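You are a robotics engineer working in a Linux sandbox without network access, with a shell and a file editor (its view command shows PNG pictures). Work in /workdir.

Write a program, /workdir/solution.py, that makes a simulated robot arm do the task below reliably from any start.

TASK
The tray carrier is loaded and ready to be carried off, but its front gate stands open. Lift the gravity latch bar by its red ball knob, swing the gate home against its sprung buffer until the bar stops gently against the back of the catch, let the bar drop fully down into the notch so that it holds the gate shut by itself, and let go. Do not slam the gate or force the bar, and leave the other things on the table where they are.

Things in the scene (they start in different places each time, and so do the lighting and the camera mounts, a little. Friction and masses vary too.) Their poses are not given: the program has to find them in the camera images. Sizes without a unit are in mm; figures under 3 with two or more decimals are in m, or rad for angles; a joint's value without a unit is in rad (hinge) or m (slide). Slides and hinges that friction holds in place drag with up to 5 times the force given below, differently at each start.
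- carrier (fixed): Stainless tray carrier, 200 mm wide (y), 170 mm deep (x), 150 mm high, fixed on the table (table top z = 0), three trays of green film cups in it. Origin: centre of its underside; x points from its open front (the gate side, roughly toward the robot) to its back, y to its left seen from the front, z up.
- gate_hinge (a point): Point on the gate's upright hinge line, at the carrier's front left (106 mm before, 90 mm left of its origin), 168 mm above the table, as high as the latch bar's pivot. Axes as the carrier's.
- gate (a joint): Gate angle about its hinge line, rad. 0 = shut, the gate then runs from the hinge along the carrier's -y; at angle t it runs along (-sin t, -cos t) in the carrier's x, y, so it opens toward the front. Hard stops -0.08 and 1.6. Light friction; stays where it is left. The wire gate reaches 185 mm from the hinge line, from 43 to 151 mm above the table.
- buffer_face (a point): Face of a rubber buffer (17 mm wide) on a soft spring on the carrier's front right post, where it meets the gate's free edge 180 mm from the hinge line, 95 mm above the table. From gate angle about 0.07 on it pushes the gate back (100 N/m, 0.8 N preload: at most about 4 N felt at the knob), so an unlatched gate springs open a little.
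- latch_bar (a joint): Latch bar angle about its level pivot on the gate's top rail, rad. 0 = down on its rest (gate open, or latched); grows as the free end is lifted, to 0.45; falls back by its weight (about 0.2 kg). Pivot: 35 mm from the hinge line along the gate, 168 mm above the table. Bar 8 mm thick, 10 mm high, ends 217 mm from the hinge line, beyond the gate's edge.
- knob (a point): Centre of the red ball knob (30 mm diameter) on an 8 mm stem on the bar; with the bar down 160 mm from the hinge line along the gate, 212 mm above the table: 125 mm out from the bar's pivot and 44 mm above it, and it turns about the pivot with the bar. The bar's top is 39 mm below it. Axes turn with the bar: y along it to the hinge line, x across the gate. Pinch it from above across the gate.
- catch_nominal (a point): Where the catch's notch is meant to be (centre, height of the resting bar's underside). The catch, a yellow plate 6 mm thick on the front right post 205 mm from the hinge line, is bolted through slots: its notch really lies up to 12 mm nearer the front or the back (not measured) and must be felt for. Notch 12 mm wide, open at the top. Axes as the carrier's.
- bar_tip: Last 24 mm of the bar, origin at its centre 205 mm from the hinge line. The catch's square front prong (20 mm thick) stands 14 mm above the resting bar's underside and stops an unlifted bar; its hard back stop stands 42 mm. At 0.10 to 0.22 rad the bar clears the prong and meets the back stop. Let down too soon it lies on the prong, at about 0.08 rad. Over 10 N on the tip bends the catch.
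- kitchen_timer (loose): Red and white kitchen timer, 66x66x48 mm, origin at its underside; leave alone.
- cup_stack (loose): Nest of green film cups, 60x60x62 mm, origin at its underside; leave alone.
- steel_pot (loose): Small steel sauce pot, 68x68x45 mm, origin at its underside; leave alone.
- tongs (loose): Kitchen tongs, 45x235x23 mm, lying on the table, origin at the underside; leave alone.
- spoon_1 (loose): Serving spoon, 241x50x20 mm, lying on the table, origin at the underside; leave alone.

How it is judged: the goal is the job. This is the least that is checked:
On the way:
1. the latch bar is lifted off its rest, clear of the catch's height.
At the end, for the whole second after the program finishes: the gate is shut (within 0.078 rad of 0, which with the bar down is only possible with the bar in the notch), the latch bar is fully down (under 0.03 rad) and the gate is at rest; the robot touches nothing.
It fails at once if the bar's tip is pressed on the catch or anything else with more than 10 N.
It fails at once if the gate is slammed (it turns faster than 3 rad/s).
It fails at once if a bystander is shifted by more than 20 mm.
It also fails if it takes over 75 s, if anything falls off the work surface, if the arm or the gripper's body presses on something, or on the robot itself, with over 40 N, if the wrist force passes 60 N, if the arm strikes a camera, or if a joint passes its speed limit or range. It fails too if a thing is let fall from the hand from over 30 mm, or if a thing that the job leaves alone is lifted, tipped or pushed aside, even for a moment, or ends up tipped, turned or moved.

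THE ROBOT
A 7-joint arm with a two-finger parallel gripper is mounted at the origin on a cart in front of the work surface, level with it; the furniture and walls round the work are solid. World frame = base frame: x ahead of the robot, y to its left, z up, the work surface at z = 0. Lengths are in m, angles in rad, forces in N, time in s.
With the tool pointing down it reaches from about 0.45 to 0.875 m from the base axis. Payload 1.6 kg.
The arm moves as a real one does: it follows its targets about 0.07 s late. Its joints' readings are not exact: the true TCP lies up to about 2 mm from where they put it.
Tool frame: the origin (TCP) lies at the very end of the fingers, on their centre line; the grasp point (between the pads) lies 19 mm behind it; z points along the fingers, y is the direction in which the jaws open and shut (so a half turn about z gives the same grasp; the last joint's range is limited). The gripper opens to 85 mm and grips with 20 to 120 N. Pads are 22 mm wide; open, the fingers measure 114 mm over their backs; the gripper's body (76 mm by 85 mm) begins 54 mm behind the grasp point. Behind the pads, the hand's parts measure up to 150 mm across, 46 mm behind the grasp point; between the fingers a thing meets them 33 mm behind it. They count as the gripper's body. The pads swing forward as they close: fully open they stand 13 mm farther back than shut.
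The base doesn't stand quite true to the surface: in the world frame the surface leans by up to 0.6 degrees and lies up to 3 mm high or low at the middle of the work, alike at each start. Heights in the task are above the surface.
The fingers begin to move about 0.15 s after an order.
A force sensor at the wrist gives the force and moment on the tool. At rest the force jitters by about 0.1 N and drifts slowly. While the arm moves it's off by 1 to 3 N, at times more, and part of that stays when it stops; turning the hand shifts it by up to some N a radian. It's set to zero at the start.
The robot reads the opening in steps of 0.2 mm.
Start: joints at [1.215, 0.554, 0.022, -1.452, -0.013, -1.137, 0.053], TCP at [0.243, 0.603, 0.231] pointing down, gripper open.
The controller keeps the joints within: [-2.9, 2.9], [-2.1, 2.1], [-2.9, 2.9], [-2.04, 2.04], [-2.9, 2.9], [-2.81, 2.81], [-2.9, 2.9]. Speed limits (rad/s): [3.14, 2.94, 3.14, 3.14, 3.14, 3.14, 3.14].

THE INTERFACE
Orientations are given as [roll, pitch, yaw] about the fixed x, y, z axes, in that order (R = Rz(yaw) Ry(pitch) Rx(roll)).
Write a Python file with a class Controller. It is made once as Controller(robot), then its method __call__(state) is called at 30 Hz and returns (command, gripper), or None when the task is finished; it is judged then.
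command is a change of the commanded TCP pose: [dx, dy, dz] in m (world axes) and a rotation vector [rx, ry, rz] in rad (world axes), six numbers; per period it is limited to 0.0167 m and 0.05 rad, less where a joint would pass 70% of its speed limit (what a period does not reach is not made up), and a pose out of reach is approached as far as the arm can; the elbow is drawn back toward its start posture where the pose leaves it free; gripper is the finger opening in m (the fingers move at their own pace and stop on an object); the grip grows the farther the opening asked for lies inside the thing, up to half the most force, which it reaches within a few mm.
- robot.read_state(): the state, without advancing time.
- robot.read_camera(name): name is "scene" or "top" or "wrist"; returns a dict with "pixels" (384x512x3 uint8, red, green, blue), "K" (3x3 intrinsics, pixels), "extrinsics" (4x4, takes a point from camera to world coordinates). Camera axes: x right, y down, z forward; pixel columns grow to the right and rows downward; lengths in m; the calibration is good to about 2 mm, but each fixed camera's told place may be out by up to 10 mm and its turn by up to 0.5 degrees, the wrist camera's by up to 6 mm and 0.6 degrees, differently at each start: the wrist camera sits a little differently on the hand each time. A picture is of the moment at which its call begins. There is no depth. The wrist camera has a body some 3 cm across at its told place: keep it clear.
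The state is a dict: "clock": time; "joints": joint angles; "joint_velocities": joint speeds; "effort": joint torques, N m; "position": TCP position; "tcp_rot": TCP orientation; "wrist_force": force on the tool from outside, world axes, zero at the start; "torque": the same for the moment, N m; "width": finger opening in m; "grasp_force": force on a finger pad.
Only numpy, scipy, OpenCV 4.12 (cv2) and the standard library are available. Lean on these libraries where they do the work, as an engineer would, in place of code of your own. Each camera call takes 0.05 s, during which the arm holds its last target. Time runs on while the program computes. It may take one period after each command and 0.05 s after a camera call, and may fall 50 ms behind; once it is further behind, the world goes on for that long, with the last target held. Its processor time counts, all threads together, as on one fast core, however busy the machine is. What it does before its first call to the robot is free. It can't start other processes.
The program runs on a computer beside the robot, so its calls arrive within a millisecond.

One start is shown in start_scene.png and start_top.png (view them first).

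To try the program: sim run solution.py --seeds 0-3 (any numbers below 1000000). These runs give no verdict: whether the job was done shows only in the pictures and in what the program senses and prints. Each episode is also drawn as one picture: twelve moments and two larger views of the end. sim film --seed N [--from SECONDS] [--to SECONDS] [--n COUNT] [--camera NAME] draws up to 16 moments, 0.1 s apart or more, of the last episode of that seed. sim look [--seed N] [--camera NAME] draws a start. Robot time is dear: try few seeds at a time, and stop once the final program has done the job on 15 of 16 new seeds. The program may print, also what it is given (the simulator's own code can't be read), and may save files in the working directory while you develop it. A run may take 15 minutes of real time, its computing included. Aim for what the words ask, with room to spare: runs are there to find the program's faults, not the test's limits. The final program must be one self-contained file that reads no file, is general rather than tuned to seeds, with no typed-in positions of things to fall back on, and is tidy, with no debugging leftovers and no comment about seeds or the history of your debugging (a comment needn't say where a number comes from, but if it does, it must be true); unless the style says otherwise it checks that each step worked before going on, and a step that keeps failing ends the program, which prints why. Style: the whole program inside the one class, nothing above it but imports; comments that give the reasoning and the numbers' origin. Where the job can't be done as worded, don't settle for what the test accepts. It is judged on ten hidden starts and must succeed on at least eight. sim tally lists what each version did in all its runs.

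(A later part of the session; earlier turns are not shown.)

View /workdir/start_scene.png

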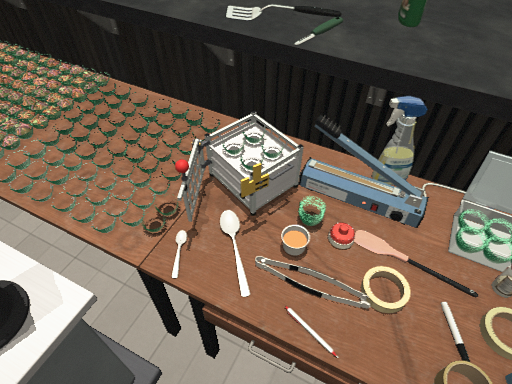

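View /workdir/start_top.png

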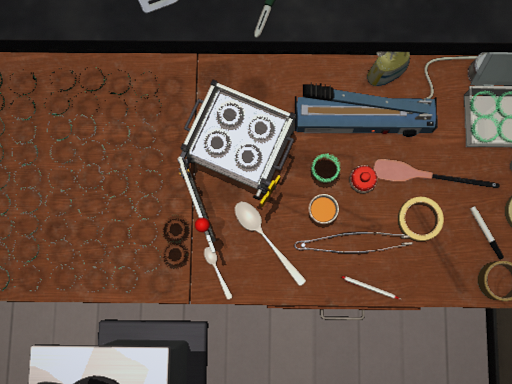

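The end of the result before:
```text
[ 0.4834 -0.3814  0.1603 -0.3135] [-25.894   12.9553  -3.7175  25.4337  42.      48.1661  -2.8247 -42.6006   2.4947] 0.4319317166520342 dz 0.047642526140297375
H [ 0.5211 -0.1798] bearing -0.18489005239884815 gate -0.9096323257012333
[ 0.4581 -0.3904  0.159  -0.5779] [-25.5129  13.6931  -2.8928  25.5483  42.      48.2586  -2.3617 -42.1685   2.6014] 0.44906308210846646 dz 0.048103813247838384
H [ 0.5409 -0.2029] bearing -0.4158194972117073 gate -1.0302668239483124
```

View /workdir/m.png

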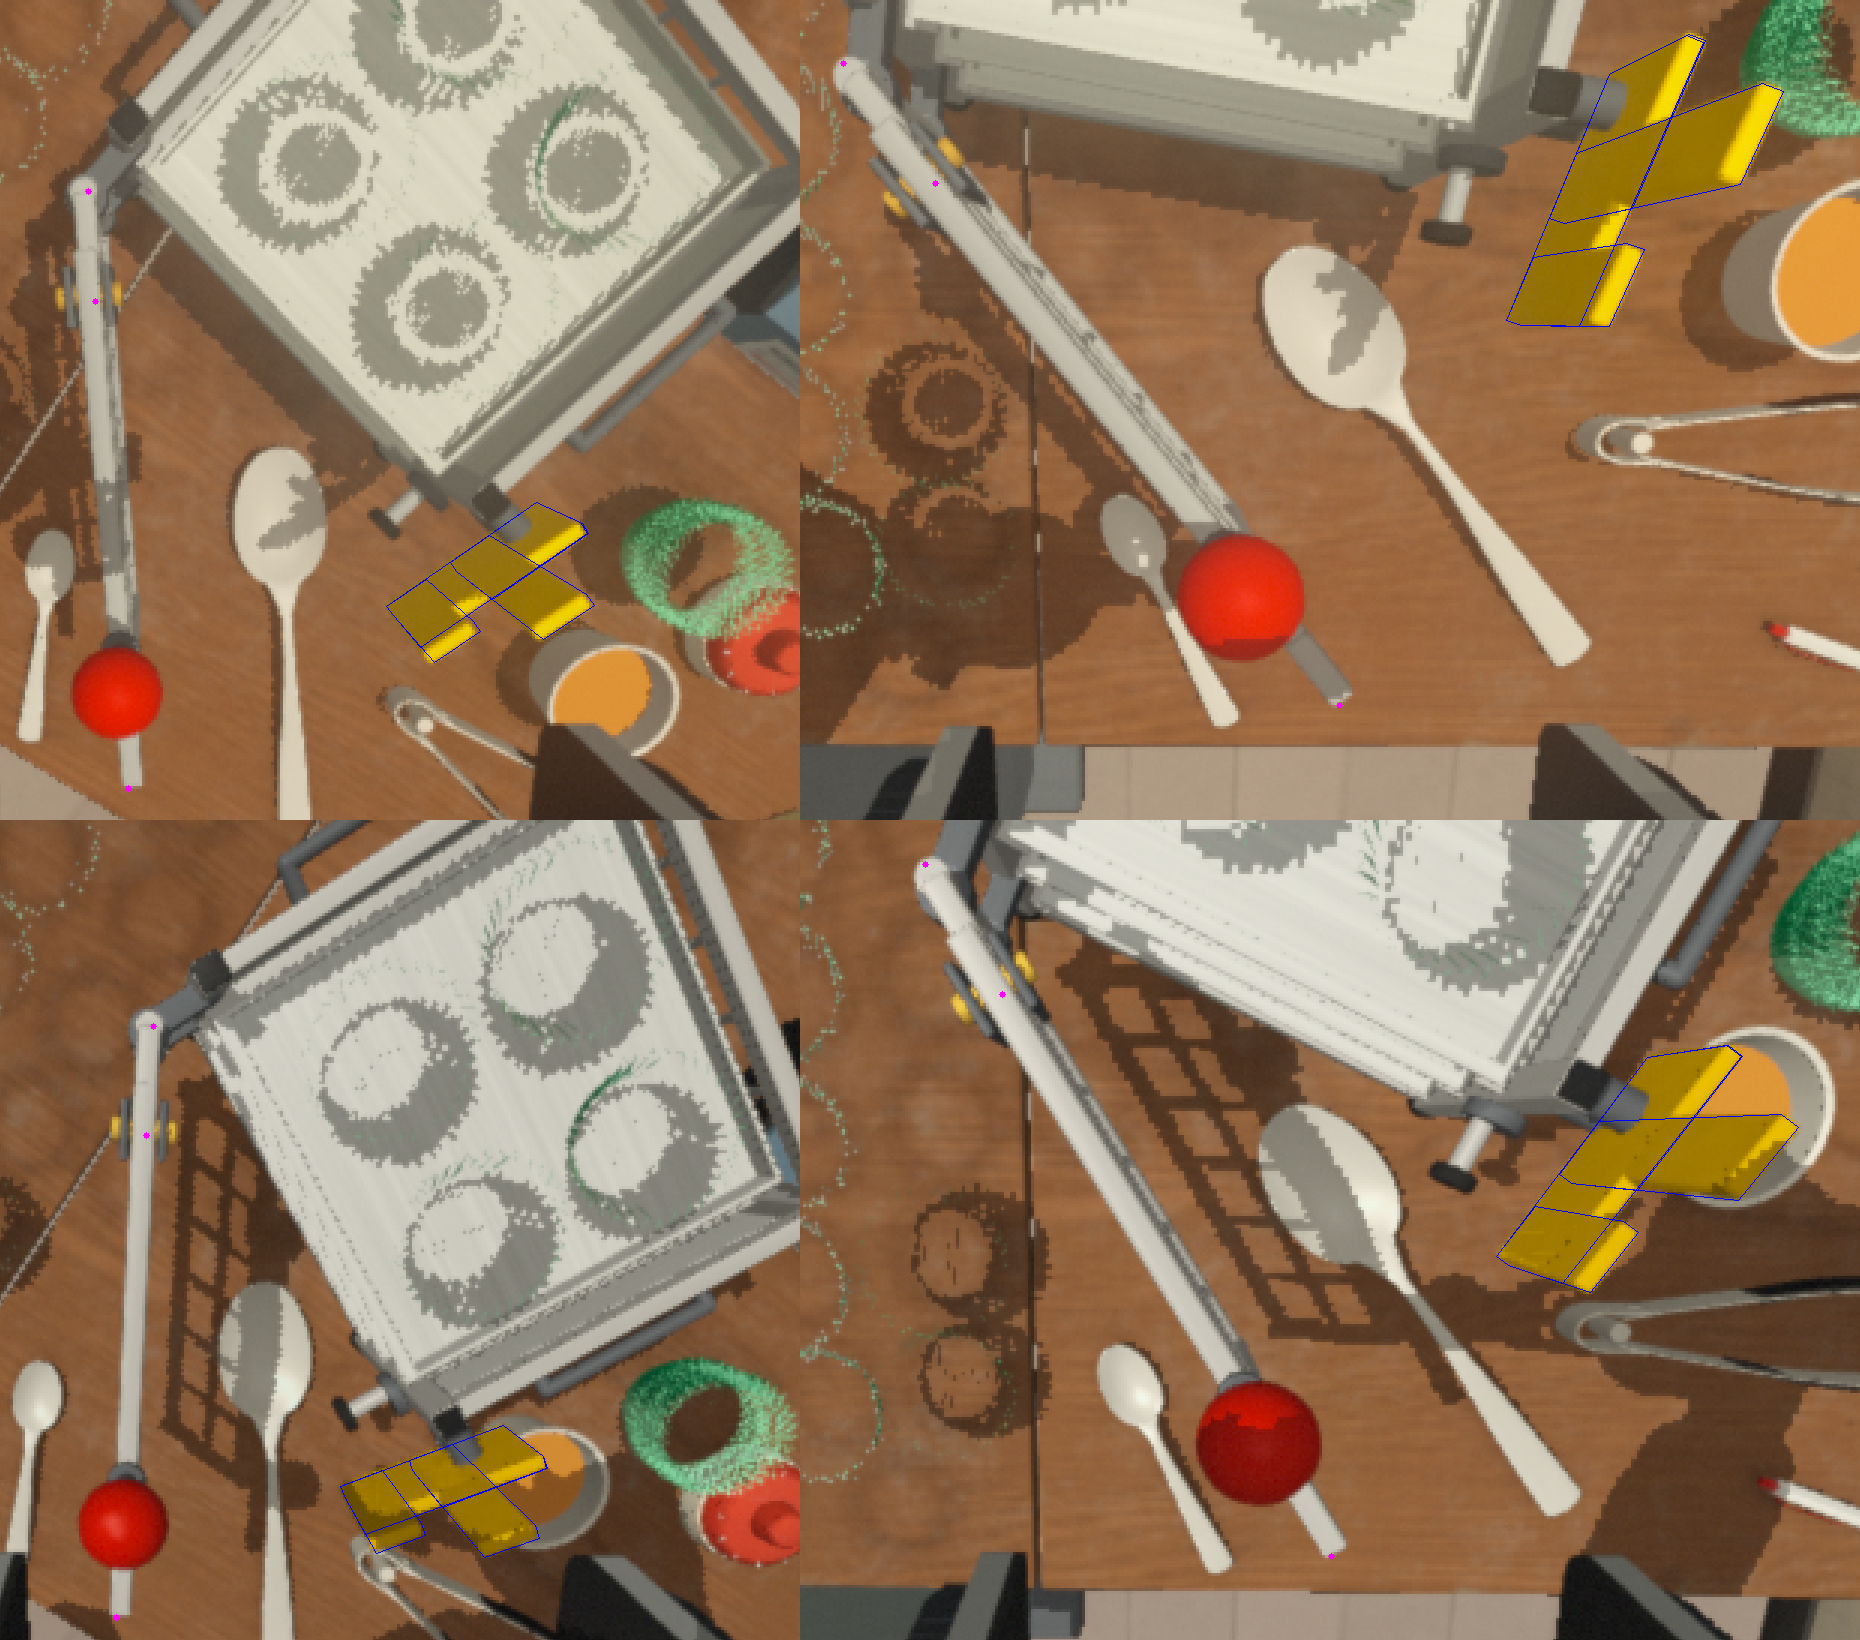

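```bash
cd /workdir; cat > dev/fk.py <<'E'
import numpy as np,pickle,glob
from scipy.optimize import least_squares
from scipy.spatial.transform import Rotation as Rot
D=[pickle.load(open(f,'rb')) for f in sorted(glob.glob('dev/p1_*'))]
S=[s for d in D for s,_ in d['views']]+[pickle.load(open(glob.glob('dev/p0*pkl')[0],'rb'))['st']]
def fk(q,g,sg):
    R=np.eye(3);p=np.zeros(3)
    for i,(ax,l) in enumerate(zip('zyzyzyz',[g[0],g[1],0,g[2],0,g[3],0])):
        R=R@Rot.from_euler(ax,q[i]*sg[i]).as_matrix(); p=p+R[:,2]*l
    return p
sg=[1,1,1,-1,1,-1,1]
s=least_squares(lambda g:np.concatenate([fk(t['joints'],g,sg)-t['position'] for t in S]),[.36,.42,.4,.3]);print(s.x,abs(s.fun).max())
g=s.x
for z in (.19,.21,.25,.3):
    print(z,np.sqrt(g[1]**2+g[2]**2+2*g[1]*g[2]*np.cos(2.04)-(z+g[3]-g[0])**2))
E
python3 dev/fk.py; rm pics/look_*; for s in $(seq 10 33); do sim look --seed $s --camera top >/dev/null; done; ls pics | head -40
python3 -c "
import cv2,numpy as np,glob,re
F=sorted(glob.glob('pics/look_*'),key=lambda f:int(re.findall(r'\d+',f)[0]))
im=[cv2.imread(f)[50:360,110:400] for f in F]
cv2.imwrite('m.png',np.vstack([np.hstack(im[i:i+6]) for i in range(0,24,6)]))"
```

View /workdir/m.png

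```text
[-1.72689045  0.37322727  0.45016536 -1.84605026] 0.041366134558529916
0.19 0.4300991466353819
0.21 0.4263234319058162
0.25 0.41579376366522347
0.3 0.3966111893801851
film_3_1.png
film_3_2.png
look_10.png
look_11.png
look_12.png
look_13.png
look_14.png
look_15.png
look_16.png
look_17.png
look_18.png
look_19.png
look_20.png
look_21.png
look_22.png
look_23.png
look_24.png
look_25.png
look_26.png
look_27.png
look_28.png
look_29.png
look_30.png
look_31.png
look_32.png
look_9.png
```

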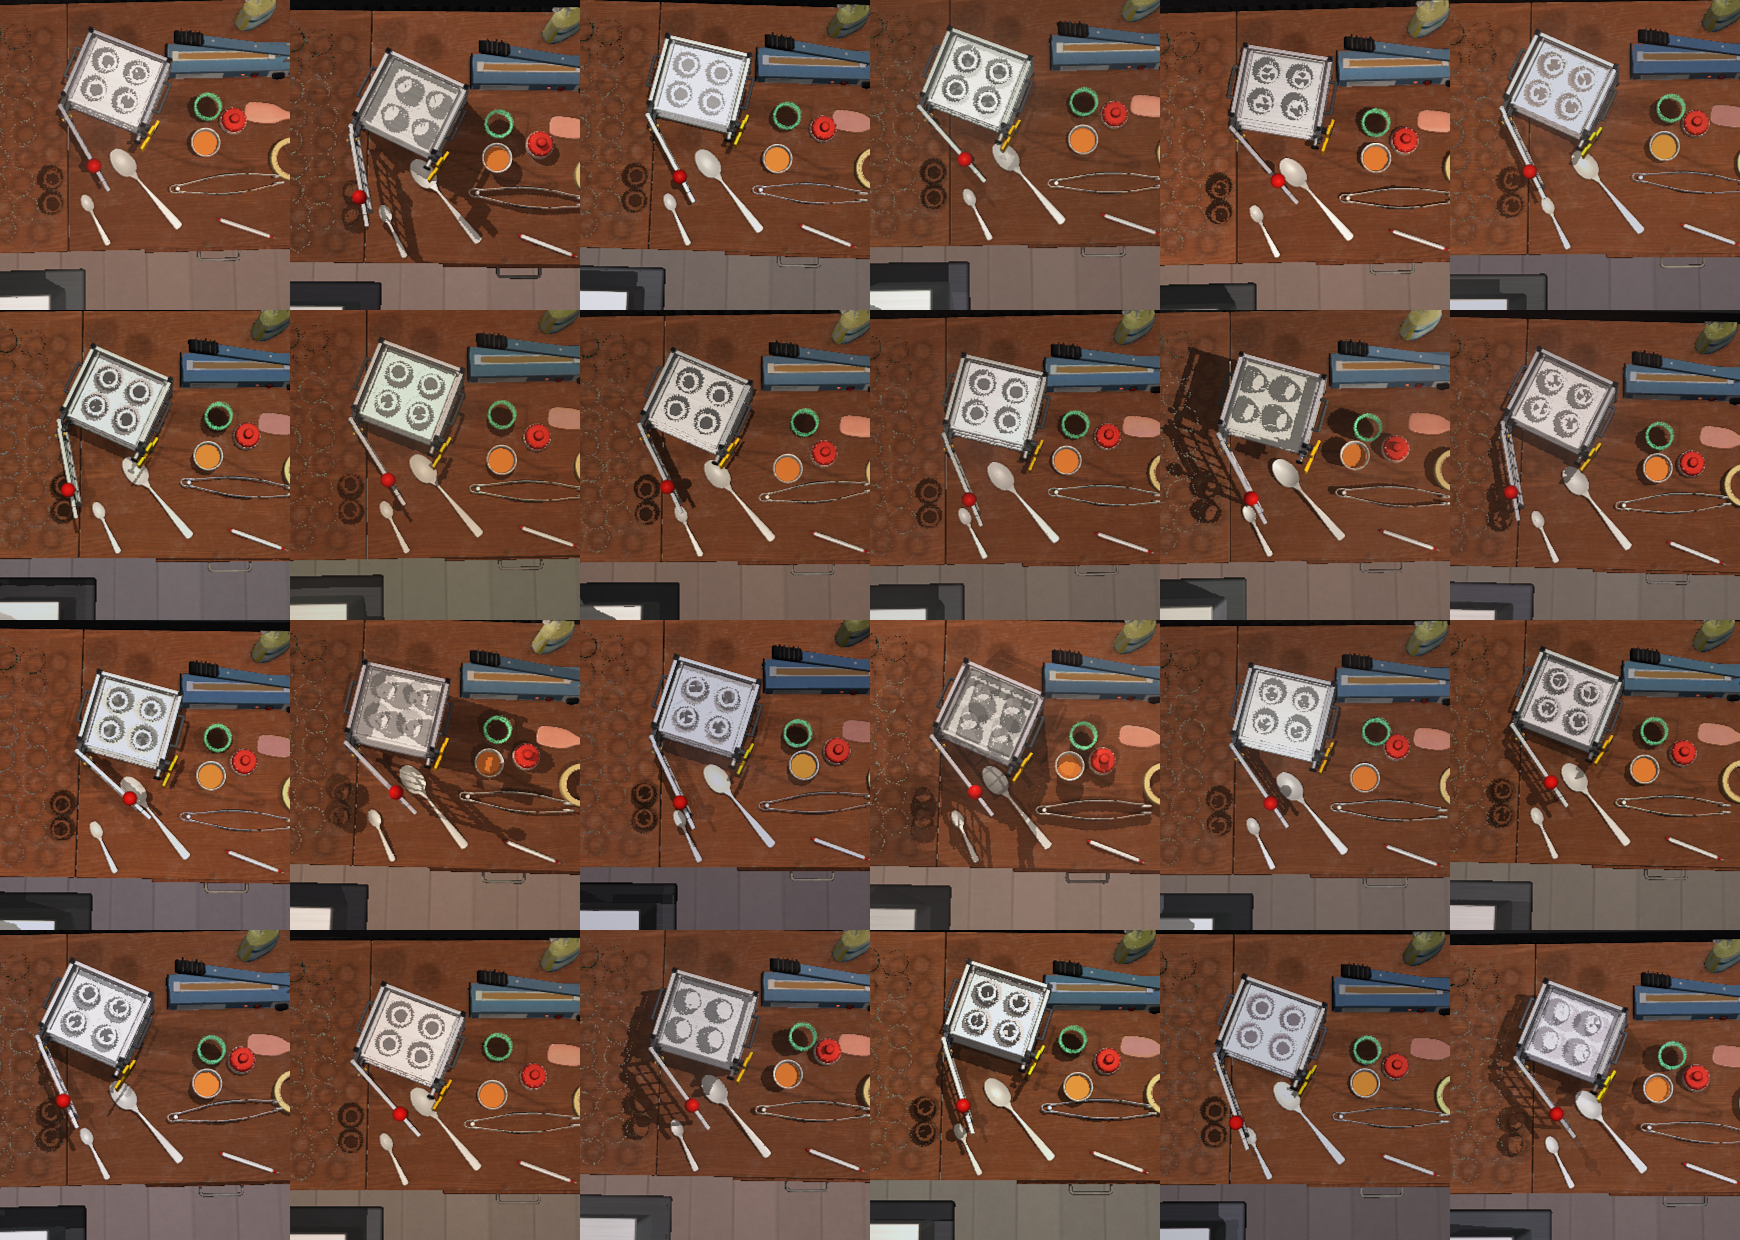

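```bash
cd /workdir; sed -i 's/^sg=.*/sg=[1,1,1,-1,1,1,1]/' dev/fk.py; cat >> dev/fk.py <<'E'
import itertools
for a in itertools.product((1,-1),repeat=4):
    sg=[1,1,a[0],a[1],a[2],a[3],1]
    s=least_squares(lambda g:np.concatenate([fk(t['joints'],g,sg)-t['position'] for t in S]),[.36,.42,.4,.3],bounds=(0.1,.7))
    if abs(s.fun).max()<.01:
        g=s.x;print(sg,g,abs(s.fun).max(),[np.sqrt(g[1]**2+g[2]**2+2*g[1]*g[2]*np.cos(2.04)-(z+g[3]-g[0])**2) for z in (.19,.21,.25,.3)])
E
python3 dev/fk.py | tail -3
python3 - <<'E'
import cv2,numpy as np,glob,re
F=sorted(glob.glob('/workdir/pics/look_*'),key=lambda f:int(re.findall(r'\d+',f)[0]))
for f in F:
    im=cv2.imread(f); h=cv2.cvtColor(im,cv2.COLOR_BGR2HSV)
    m=((h[...,0]>=8)&(h[...,0]<40)&(h[...,1]>160)&(h[...,2]>130)).astype(np.uint8); m[:140]=0;m[260:]=0;m[:,:225]=0;m[:,345:]=0
    n,l,s,c=cv2.connectedComponentsWithStats(m)
    o=[(c[i].round().astype(int).tolist(),int(s[i,4]),np.median(h[l==i],0).astype(int).tolist()) for i in range(1,n) if s[i,4]>25]
    print(o)
E
```

```text
0.21 0.4244920232120174
0.25 0.4131282265063288
0.3 0.39278078968211416
[([263, 177], 71, [22, 218, 219]), ([315, 193], 447, [13, 197, 227]), ([255, 193], 68, [21, 216, 211])]
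[([317, 209], 434, [12, 198, 213]), ([262, 208], 60, [22, 232, 220]), ([252, 223], 43, [22, 234, 236])]
[([274, 171], 52, [26, 228, 211]), ([267, 188], 42, [27, 228, 211]), ([307, 209], 457, [14, 192, 225])]
[([254, 176], 60, [22, 216, 213]), ([322, 190], 475, [13, 194, 219]), ([245, 192], 43, [22, 219, 214])]
[([280, 176], 60, [21, 233, 226]), ([274, 194], 54, [21, 233, 210]), ([325, 208], 467, [12, 199, 223])]
[([255, 183], 57, [29, 206, 194]), ([324, 196], 465, [17, 184, 204]), ([246, 199], 43, [29, 208, 199])]
[([261, 184], 55, [28, 229, 205]), ([317, 196], 452, [15, 192, 217]), ([252, 199], 37, [27, 230, 206])]
[([265, 184], 55, [24, 219, 202]), ([321, 200], 490, [13, 201, 213]), ([256, 200], 43, [23, 222, 202])]
[([263, 184], 54, [21, 233, 219]), ([254, 200], 48, [22, 232, 223]), ([317, 209], 462, [12, 200, 210])]
[([278, 187], 50, [22, 227, 202]), ([306, 201], 460, [12, 199, 215]), ([272, 203], 42, [22, 227, 199])]
[([262, 196], 138, [21, 229, 234]), ([301, 195], 325, [12, 196, 203])]
[([255, 189], 53, [23, 217, 211]), ([316, 208], 446, [13, 196, 221]), ([244, 204], 44, [23, 217, 208])]
[([283, 192], 55, [26, 230, 203]), ([320, 206], 462, [15, 192, 216]), ([276, 209], 44, [26, 230, 201])]
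[([264, 175], 54, [21, 232, 230]), ([308, 192], 394, [11, 202, 143]), ([257, 192], 50, [21, 233, 227])]
[([279, 180], 46, [28, 229, 187]), ([333, 196], 460, [17, 183, 191]), ([270, 198], 35, [25, 205, 170])]
[([266, 189], 59, [21, 219, 213]), ([309, 196], 428, [12, 194, 212]), ([257, 204], 46, [20, 221, 212])]
[([279, 179], 48, [20, 220, 200]), ([272, 196], 43, [20, 222, 202]), ([314, 208], 461, [13, 195, 209])]
[([267, 171], 52, [21, 234, 209]), ([258, 188], 43, [23, 234, 212]), ([304, 200], 451, [13, 199, 220])]
[([238, 186], 62, [23, 232, 221]), ([316, 204], 465, [13, 191, 232]), ([229, 202], 34, [22, 234, 210])]
[([266, 207], 58, [20, 236, 218]), ([312, 215], 473, [12, 201, 219]), ([257, 222], 42, [20, 237, 217])]
[([277, 179], 56, [22, 225, 209]), ([316, 195], 398, [12, 196, 209]), ([270, 195], 47, [22, 225, 216])]
[([280, 172], 54, [30, 224, 211]), ([271, 188], 39, [30, 225, 207]), ([317, 207], 451, [16, 189, 227])]
[([261, 191], 48, [27, 231, 181]), ([314, 203], 455, [16, 186, 190]), ([252, 208], 37, [27, 231, 184])]
[([270, 197], 62, [28, 227, 202]), ([317, 209], 462, [13, 191, 218]), ([261, 213], 50, [27, 228, 204])]
```

```bash
cd /workdir; cat > solution.py <<'E'
import cv2
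import numpy as np
from scipy.optimize import least_squares
from scipy.spatial.transform import Rotation


class Controller:
    """Shuts the carrier's gate and drops its gravity latch into the notch.

    The cameras find the red knob and the yellow catch; their known distances
    from the hinge line then give the hinge. The hand pinches the knob and moves
    as if it were part of the bar, so that its pose follows from two angles: the
    gate's bearing (its direction in the world, growing as it shuts) and the
    bar's lift. The back stop, the bar's rest and the prong are found by touch.

    The steps are generators that yield one command per period. Units: m, rad, N, s.
    """

    class Failure(Exception):
        """A step did not work; the text says why."""

    DT = 1 / 30
    UP = np.array([0.0, 0.0, 1.0])

    # From the task's description.
    KNOB_HEIGHT = 0.212
    KNOB_RADIUS = 0.015
    KNOB_REACH = 0.160      # hinge line to knob, bar down
    PIVOT_REACH = 0.035     # hinge line to the bar's pivot
    KNOB_OUT = 0.125        # knob from the pivot: along the bar ...
    KNOB_UP = 0.044         # ... and above it
    CATCH_REACH = 0.205     # hinge line to catch
    NOTCH_BELOW_KNOB = 0.049  # 39 mm to the bar's top, and the bar is 10 mm high
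    NOTCH_PLAY = 0.004      # 12 mm notch, 8 mm bar
    GRASP_DEPTH = 0.019     # grasp point behind the TCP
    OPEN = 0.085

    # The catch plate as overlapping boxes (front, back, bottom, top), measured from the
    # notch's centre: prong, base, back stop. Prong and heights above the notch are given;
    # the stop's width and the base's size were measured in wrist pictures.
    CATCH_BOXES = ((-0.026, -0.006, -0.043, 0.014),
                   (-0.026, 0.0485, -0.043, -0.003),
                   (0.006, 0.026, -0.043, 0.042))
    CATCH_THICKNESS = 0.006

    LIFT = 0.16             # middle of the 0.10 to 0.22 that clears the prong yet meets the stop
    # The open gate points at the robot and brings the knob to the arm's inner reach limit;
    # leaning the hand toward the hinge moves the wrist some 35 mm outward.
    LEAN = 0.12
    PINCH = 0.027           # 3 mm inside the ball

    def __init__(self, robot):
        self.robot = robot
        self.opening = self.OPEN
        self.steps = self.job()

    def __call__(self, state):
        self.state = state
        return next(self.steps, None)

    # ------------------------------------------------------------------ the job

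    def job(self):
        self.position = np.array(self.state["position"])
        self.rotation = Rotation.from_euler("xyz", self.state["tcp_rot"])
        try:
            self.locate_roughly()
            yield from self.survey()
            yield from self.grasp()
            yield from self.glide(lift=self.LIFT, seconds=1.5)
            yield from self.wait(0.3)
            b = self.stop_bearing - 0.015 / self.CATCH_REACH
            yield from self.glide(bearing=b, seconds=(b - self.bearing) / 0.25 + 0.5)
            yield from self.wait(0.5)
            f0 = self.force()[1]
            while self.force()[1] > f0 - 7 and self.bearing < self.stop_bearing + 0.03:
                yield self.follow(self.bearing + 0.003 / 0.16 * self.DT, self.lift)
            yield from self.wait(0.5)
            print("felt-seen mm", (self.bearing - self.stop_bearing) * 205)
            yield from self.glide(bearing=self.bearing - 0.002 / 0.16, seconds=0.7)
            yield from self.wait(0.5)
            f0 = self.force()[2]
            while self.force()[2] < f0 + 5 and self.lift > -0.03:
                yield self.follow(self.bearing, self.lift - 0.05 * self.DT)
            yield from self.wait(0.5)
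            print("lift", self.lift)
            yield from self.glide(lift=self.lift + 0.01, seconds=0.5)
            yield from self.wait(0.5)
            f0 = self.force()[1]
            b = self.bearing
            while self.force()[1] < f0 + 5 and self.bearing > b - 0.03:
                yield self.follow(self.bearing - 0.002 / 0.16 * self.DT, self.lift)
            yield from self.wait(0.5)
            print("prong mm", (self.bearing - self.stop_bearing) * 205)
            yield from self.glide(bearing=self.bearing + 0.0005 / 0.16, seconds=0.5)
            yield from self.let_go()
        except self.Failure as failure:
            print("Stopped:", failure)

    # ------------------------------------------------------------------ seeing

    @staticmethod
    def rays(shot, pixels):
        """Unit rays through pixels, in the camera's axes."""
        rays = np.c_[pixels, np.ones(len(pixels))] @ np.linalg.inv(shot["K"]).T
        return rays / np.linalg.norm(rays, axis=1, keepdims=True)

    @staticmethod
    def on_level(pose, rays, height):
        """Where camera rays meet the level plane at a height."""
        rays = np.atleast_2d(rays) @ pose[:3, :3].T
        return pose[:3, 3] + rays * (height - pose[2, 3]) / rays[:, 2:]

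    @staticmethod
    def project(shot, pose, points):
        image = (points - pose[:3, 3]) @ pose[:3, :3] @ np.transpose(shot["K"])
        return image[:, :2] / image[:, 2:]

    @staticmethod
    def yellow(shot):
        """The catch's pixels. Its OpenCV hue was seen from 20 to 30, the sauce's up to 17."""
        hsv = cv2.cvtColor(shot["pixels"], cv2.COLOR_RGB2HSV)
        return cv2.inRange(hsv, (18, 190, 50), (36, 255, 255))

    def balls(self, shot):
        """Rays to the red round things that are the knob's size if they are at its height."""
        red, green, blue = np.moveaxis(shot["pixels"].astype(np.float32), 2, 0)
        mask = (red > 40) & (np.maximum(green, blue) < 0.3 * red)
        pose, focal = shot["extrinsics"], shot["K"][0][0]
        found = []
        for contour in cv2.findContours(mask.astype(np.uint8), cv2.RETR_EXTERNAL,
                                        cv2.CHAIN_APPROX_NONE)[0]:
            if len(contour) < 16:
                continue
            # The rays that graze a ball form a round cone about the ray to its centre.
            rim = self.rays(shot, contour[:, 0])
            axis = np.linalg.lstsq(rim, np.ones(len(rim)), rcond=None)[0]
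            axis /= np.linalg.norm(axis)
            spread = focal * np.arccos(np.clip(rim @ axis, -1, 1))
            distance = np.linalg.norm(self.on_level(pose, axis, self.KNOB_HEIGHT)[0] - pose[:3, 3])
            expected = focal * self.KNOB_RADIUS / distance
            # The contour runs through the outermost pixels, half a pixel inside the rim.
            if abs(spread.mean() + 0.5 - expected) < 0.25 * expected and spread.std() < 0.8:
                found.append(axis)
        return found

    def set_geometry(self, knob, notch):
        """Place the hinge at its known distances from knob and notch, on the gate's left."""
        chord = (notch - knob)[:2]
        length = np.linalg.norm(chord)
        along = (self.KNOB_REACH ** 2 - self.CATCH_REACH ** 2 + length ** 2) / (2 * length)
        if abs(along) >= self.KNOB_REACH:
            raise self.Failure("the knob and the catch as seen do not fit one hinge")
        aside = np.sqrt(self.KNOB_REACH ** 2 - along ** 2)
        offset = (along * chord + aside * np.array([-chord[1], chord[0]])) / length
        self.knob, self.notch = knob, notch
        self.hinge = knob + np.r_[offset, 0.0]      # at the resting knob's height
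        self.bearing = np.arctan2(-offset[1], -offset[0])
        swing = np.arctan2(*(chord - offset)[::-1]) - self.bearing
        self.notch_bearing = self.bearing + swing % (2 * np.pi)
        self.stop_bearing = self.notch_bearing + self.NOTCH_PLAY / 2 / self.CATCH_REACH

    def locate_roughly(self):
        """Knob and catch from the fixed cameras, good to about 20 mm."""
        top, scene = self.robot.read_camera("top"), self.robot.read_camera("scene")
        in_top, in_scene = ([self.on_level(shot["extrinsics"], ray, self.KNOB_HEIGHT)[0]
                             for ray in self.balls(shot)] for shot in (top, scene))
        # Only a thing truly at the knob's height is put in the same place by both cameras.
        pairs = [(np.linalg.norm(a - b), a) for a in in_top for b in in_scene]
        gap, knob = min(pairs, key=lambda pair: pair[0], default=(np.inf, None))
        if gap > 0.06:
            raise self.Failure("the fixed cameras show no knob")
        pixels = np.argwhere(self.yellow(top))[:, ::-1]
        points = self.on_level(top["extrinsics"], self.rays(top, pixels),
                               self.KNOB_HEIGHT - self.NOTCH_BELOW_KNOB)
        # With the gate fully open the catch's far end is 0.32 m from the knob.
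        points = points[np.linalg.norm(points - knob, axis=1) < 0.33]
        if len(points) < 15:
            raise self.Failure("the top camera shows no catch")
        self.set_geometry(knob, np.median(points, axis=0))

    def look(self):
        """A wrist picture, with the ray to the knob and the catch's outline where they show."""
        shot = self.robot.read_camera("wrist")
        pose = shot["extrinsics"]
        shot["knob"] = shot["outline"] = None
        for ray in self.balls(shot):
            if np.linalg.norm(self.on_level(pose, ray, self.knob[2])[0] - self.knob) < 0.05:
                shot["knob"] = ray
        # Traced at twice the size, the contour lies within a quarter pixel of the mask's edge.
        mask = cv2.resize(self.yellow(shot), None, fx=2, fy=2) // 128
        contours = cv2.findContours(mask, cv2.RETR_EXTERNAL, cv2.CHAIN_APPROX_NONE)[0]
        for contour in sorted(contours, key=len):
            outline = (contour[::4, 0] - 0.5) / 2
            if len(outline) > 40:
                points = self.on_level(pose, self.rays(shot, outline), self.notch[2])
                if np.linalg.norm(points.mean(axis=0) - self.notch) < 0.06:
                    shot["outline"], shot["middle"] = outline, points.mean(axis=0)
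        return shot

    def outline_error(self, shot, pose, notch, yaw):
        """Signed distances in pixels from the seen outline to that of the modelled catch."""
        turn = Rotation.from_euler("z", yaw).as_matrix()
        sides = (-self.CATCH_THICKNESS / 2, self.CATCH_THICKNESS / 2)
        distances = []
        for box in self.CATCH_BOXES:
            corners = np.array([(x, y, z) for x in box[:2] for y in sides for z in box[2:]])
            pixels = self.project(shot, pose, corners @ turn.T + notch)
            hull = pixels[cv2.convexHull(pixels.astype(np.float32), returnPoints=False)[:, 0]]
            normals = (np.roll(hull, -1, axis=0) - hull)[:, ::-1] * (1, -1)
            normals /= np.linalg.norm(normals, axis=1, keepdims=True)
            distances.append((shot["outline"] @ normals.T - (hull * normals).sum(axis=1)).max(axis=1))
        return np.min(distances, axis=0)

    def true_pose(self, shot, mount):
        """The wrist camera's told pose, corrected by a shift and a turn in its own axes."""
        correction = np.eye(4)
        correction[:3, :3] = Rotation.from_rotvec(mount[3:]).as_matrix()
        correction[:3, 3] = mount[:3]
        return shot["extrinsics"] @ correction

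    def fit(self, shots):
        """Fit the camera's mount, the knob and the catch to all wrist pictures at once."""
        with_knob = [shot for shot in shots if shot["knob"] is not None]
        with_catch = [shot for shot in shots if shot["outline"] is not None]
        if min(len(with_knob), len(with_catch)) < 2:
            raise self.Failure("the wrist camera did not show both the knob and the catch twice")

        def errors(x):
            # Each error is divided by its expected size: the mount's and the surface's from
            # the task, 0.5 mm for a sighting of the knob (the arm's own error), and 3 pixels
            # for an outline point, since the points of one picture share that error.
            mount, knob, notch, yaw = x[:6], x[6:9], x[9:12], x[12]
            parts = [mount[:3] / 0.003, mount[3:] / 0.006,
                     [(knob[2] - self.KNOB_HEIGHT) / 0.004,
                      (knob[2] - notch[2] - self.NOTCH_BELOW_KNOB) / 0.002]]
            for shot in with_knob:
                pose = self.true_pose(shot, mount)
                parts.append(np.cross((knob - pose[:3, 3]) @ pose[:3, :3], shot["knob"]) / 0.0005)
            for shot in with_catch:
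                miss = self.outline_error(shot, self.true_pose(shot, mount), notch, yaw)
                # Compressing large misses discounts the stretch that the catch's post hides.
                parts.append(np.arcsinh(miss) / 3)
            return np.concatenate(parts)

        knob = np.mean([self.on_level(shot["extrinsics"], shot["knob"], self.KNOB_HEIGHT)[0]
                        for shot in with_knob], axis=0)
        # The outline's middle lies about 10 mm behind the notch.
        inward = self.axes(self.notch_bearing)[1]
        notch = np.mean([shot["middle"] for shot in with_catch], axis=0) - 0.010 * inward
        start = np.r_[np.zeros(6), knob, notch, self.notch_bearing + np.pi / 2]
        x = least_squares(errors, start, x_scale="jac", ftol=1e-4, max_nfev=30).x
        miss = max(np.median(np.abs(self.outline_error(shot, self.true_pose(shot, x[:6]), x[9:12], x[12])))
                   for shot in with_catch)
        print("fit", np.round(x, 4), len(with_knob), len(with_catch), miss, self.state["clock"])
        if miss > 1.5:
            raise self.Failure("the yellow outline does not match the catch")
        self.mount = x[:6]
        self.set_geometry(x[6:9], x[9:12])

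    def survey(self):
        """Take wrist pictures from above, then one from just over the knob, and fit them."""
        chord = self.notch - self.knob
        yaw = np.arctan2(chord[1], chord[0]) + np.pi / 2
        middle = (self.knob + self.notch) / 2
        # With this yaw knob and catch lie side by side in the picture, clear of the fingers.
        # Views half a turn apart make the camera's mounting error stand out.
        shots = []
        for turn, share in ((-np.pi, 0.2), (-np.pi / 2, 0.7), (0.0, 0.4)):
            rotation = Rotation.from_euler("xyz", [np.pi, 0, yaw + turn])
            camera = self.knob + share * chord
            # The camera sits 68 mm along the tool's x axis and 142 mm above the TCP.
            target = camera - rotation.apply([0.068, -0.024, 0.0])
            target[2] = self.KNOB_HEIGHT + 0.11
            yield from self.travel(target, rotation)
            shots.append(self.look())
        position, rotation = self.hand_pose(self.bearing, 0.0)
        yield from self.travel(position + rotation.apply([0, 0, -0.075]), rotation)
        shots.append(self.look())
        self.fit(shots)

    # ------------------------------------------------------------------ moving freely

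    def command(self, position, rotation):
        """The command that takes the target pose to the given one."""
        change = np.r_[position - self.position, (rotation * self.rotation.inv()).as_rotvec()]
        self.position, self.rotation = position, rotation
        return change, self.opening

    def wait(self, seconds):
        for _ in range(round(seconds / self.DT)):
            yield np.zeros(6), self.opening

    def ramp(self, seconds):
        """Shares from 0 to 1, one per period, starting and ending at rest."""
        count = max(round(seconds / self.DT), 1)
        return (1 - np.cos(np.pi * np.arange(1, count + 1) / count)) / 2

    def travel(self, position, rotation, speed=0.25):
        """Move the free hand along an arc round the base, gaining any height early."""
        def polar(point):
            return np.array([np.hypot(point[0], point[1]), np.arctan2(point[1], point[0]), point[2]])

        start, end = polar(self.position), polar(position)
        angles = self.rotation.as_euler("xyz")
        turn = rotation.as_euler("xyz") - angles
        turn[0] = (turn[0] + np.pi) % (2 * np.pi) - np.pi
        # Yaw goes the way round that leaves the last joint nearest its middle: with the
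        # hand pointing down that joint follows the base's turn minus the hand's.
        wrist = self.state["joints"][6] + (end[1] - start[1]) - turn[2]
        turn[2] += 2 * np.pi * np.round(wrist / (2 * np.pi))
        length = np.linalg.norm((end - start) * (1, end[0], 1))
        # At a mean 0.85 rad/s the ramp's peak stays under the 0.05 rad allowed per period.
        for share in self.ramp(max(length / speed, np.linalg.norm(turn) / 0.85, 0.5)):
            radius, angle, height = start + share * (end - start)
            if length > 0.3:
                height = start[2] + min(4 * share, 1) * (end[2] - start[2])
            yield self.command(np.array([radius * np.cos(angle), radius * np.sin(angle), height]),
                               Rotation.from_euler("xyz", angles + share * turn))
        yield from self.wait(0.3)
        if np.linalg.norm(self.state["position"] - position) > 0.004:
            raise self.Failure("the arm did not reach its target")

    # ------------------------------------------------------------------ moving with the knob

    def axes(self, bearing):
        """Rows: out along the gate, the way it shuts, up."""
        return Rotation.from_euler("z", bearing).as_matrix().T

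    def hand_pose(self, bearing, lift):
        """TCP pose that holds the knob, jaws across the gate, camera on the hinge's side."""
        outward, inward, _ = self.axes(bearing)
        reach = self.PIVOT_REACH + self.KNOB_OUT * np.cos(lift) - self.KNOB_UP * np.sin(lift)
        rise = self.KNOB_OUT * np.sin(lift) + self.KNOB_UP * (np.cos(lift) - 1)
        rotation = (Rotation.from_rotvec(-inward * (self.LEAN + lift))
                    * Rotation.from_euler("xyz", [np.pi, 0, bearing + np.pi]))
        knob = self.hinge + reach * outward + rise * self.UP
        return knob + rotation.apply([0, 0, self.GRASP_DEPTH]), rotation

    def force(self):
        """Force on the hand since the grasp, in the gate's axes."""
        return self.axes(self.bearing) @ (self.state["wrist_force"] - self.tare)

    def follow(self, bearing, lift):
        """Command for new gate and bar angles; the hand gives way along the bar."""
        along_bar = self.force()[0]
        excess = along_bar - np.clip(along_bar, -2.0, 2.0)
        self.hinge = self.hinge + self.axes(bearing)[0] * excess * 0.0003 * self.DT
        self.bearing, self.lift = bearing, lift
        return self.command(*self.hand_pose(bearing, lift))

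    def glide(self, seconds, bearing=None, lift=None):
        start = np.array([self.bearing, self.lift])
        end = np.array([self.bearing if bearing is None else bearing,
                        self.lift if lift is None else lift])
        for share in self.ramp(seconds):
            yield self.follow(*(start + share * (end - start)))
            if np.abs(self.force()).max() > 15:
                raise self.Failure("force")

    def grasp(self):
        position, rotation = self.hand_pose(self.bearing, 0.0)
        self.opening = 0.060
        yield from self.travel(position + rotation.apply([0, 0, -0.05]), rotation)
        yield from self.travel(position, rotation, speed=0.06)
        self.tare = np.array(self.state["wrist_force"])
        self.lift = 0.0
        for self.opening in np.linspace(0.045, self.PINCH, 30):
            yield from self.wait(self.DT)
        yield from self.wait(0.6)
        print("grasp", self.state["width"], self.state["grasp_force"], self.force())

    def let_go(self):
        for self.opening in np.linspace(self.PINCH, 0.042, 45):
            yield from self.wait(self.DT)
        self.opening = 0.060
        yield from self.wait(0.5)
        yield from self.travel(self.position + self.rotation.apply([0, 0, -0.08]), self.rotation, 0.08)
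E
cat > dev/tail.py <<'E'

import pickle, time
_Base = Controller
class _Rob:
    def __init__(s, r): s.r = r; s.shots = []
    def read_state(s): return s.r.read_state()
    def read_camera(s, n):
        c = s.r.read_camera(n); s.shots.append((n, dict(c))); return c
class Controller(_Base):
    def __init__(s, robot):
        super().__init__(_Rob(robot)); s._log = []
    def __call__(s, st):
        out = super().__call__(st)
        g = lambda n: getattr(s, n, None)
        s._log.append(dict(st, cmd=s.position, bearing=g('bearing'), lift=g('lift'), hinge=g('hinge'), tare=g('tare'), opening=s.opening, stop=g('stop_bearing')))
        if out is None:
            f = 'dev/log_%d.pkl' % (time.time() * 10); print(f)
            pickle.dump(dict(log=s._log, shots=s.robot.shots), open(f, 'wb'))
        return out
E
cat > dev/plot.py <<'E'
import pickle,sys,numpy as np,cv2
from scipy.spatial.transform import Rotation as Rot
def load(f):
    L=[l for l in pickle.load(open(f,'rb'))['log'] if l['tare'] is not None and l['lift'] is not None]
    t=np.array([l['clock'] for l in L]); A=[Rot.from_euler('z',l['bearing']).as_matrix().T for l in L]
    F=np.array([a@(l['wrist_force']-l['tare']) for a,l in zip(A,L)])
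    E=np.array([a@(l['position']-l['cmd']) for a,l in zip(A,L)])*1000
    M=np.array([a@(l['torque']-L[0]['torque']) for a,l in zip(A,L)])
    return L,t,F,E,M,A
def panel(t,Y,name,lim=None,W=1600,H=230):
    im=np.full((H,W,3),255,np.uint8); Y=np.array(Y).reshape(len(t),-1); lo,hi=lim or (Y.min()-1e-3,Y.max()+1e-3)
    X=lambda v:50+(v-t[0])/(t[-1]-t[0])*(W-60); y=lambda v:H-15-(v-lo)/(hi-lo)*(H-25)
    st=10**np.floor(np.log10((hi-lo)/2)); st*=2 if (hi-lo)/st>12 else 1
    for v in np.arange(np.ceil(lo/st)*st,hi,st): cv2.line(im,(50,int(y(v))),(W,int(y(v))),(220,)*3); cv2.putText(im,'%.3g'%round(v,6),(0,int(y(v))+4),0,.4,(0,0,0))
    for v in np.arange(np.ceil(t[0]),t[-1]): cv2.line(im,(int(X(v)),0),(int(X(v)),H-15),(220,)*3); cv2.putText(im,'%d'%v,(int(X(v))-8,H-2),0,.4,(0,0,0))
    for k,c in zip(range(Y.shape[1]),[(0,0,255),(0,150,0),(255,0,0)]): cv2.polylines(im,[np.c_[X(t),y(Y[:,k])].astype(np.int32)],False,c,1,cv2.LINE_AA)
    cv2.putText(im,name,(60,15),0,.5,(0,0,0)); return im
if __name__=='__main__':
    fs=sys.argv[1:]; P=[]
    for f in fs:
        L,t,F,E,M,A=load(f)
        P.append(panel(t,F,f+' F out(r) shut(g) up(b)',H=330 if len(fs)<3 else 240))
        if len(fs)<3: P.append(panel(t,[[np.clip((l['bearing']-l['stop'])*205,-20,20),l['lift']*100,1000*(l['hinge']-L[0]['hinge'])@a[0]] for l,a in zip(L,A)],'tip mm, lift*100, hinge shift mm'))
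        if len(fs)==1:
            P+=[panel(t,E,'pos-cmd mm',(-2,2)),panel(t,M,'torque'),panel(t,[[l['width']*1000,l['grasp_force']] for l in L],'width, grip')]
    cv2.imwrite('m.png',np.vstack(P))
E
cat solution.py dev/tail.py > dev/logged.py; sim run dev/logged.py --seeds 11
```

```text
seed 11: ran (37.37 s)
  peaks (forces smoothed over 0.04 s; joint_speed as a share of its limit): {'wrist_N': 9.49, 'joint_speed': 0.54}
  printed:
    fit [-0.001  -0.0036 -0.0026  0.0047 -0.0065 -0.0052  0.3801 -0.2189  0.21
      0.4422 -0.3692  0.1616 -0.6031] 4 4 0.6424460769929397 10.1833
    grasp 0.027875 43.74319553375244 [ 1.341857   -0.86721473  4.84421314]
    felt-seen mm 0.5031249999969023
    lift 0.00666666666666663
    prong mm -6.1593750000037755
    dev/log_17992134434.pkl
seed 11 drawn, picture: /workdir/pics/film_4_11.png
1 run
```

```bash
cd /workdir; python3 dev/plot.py dev/log_17992134434.pkl
```

View /workdir/m.png

View /workdir/pics/film_4_11.png

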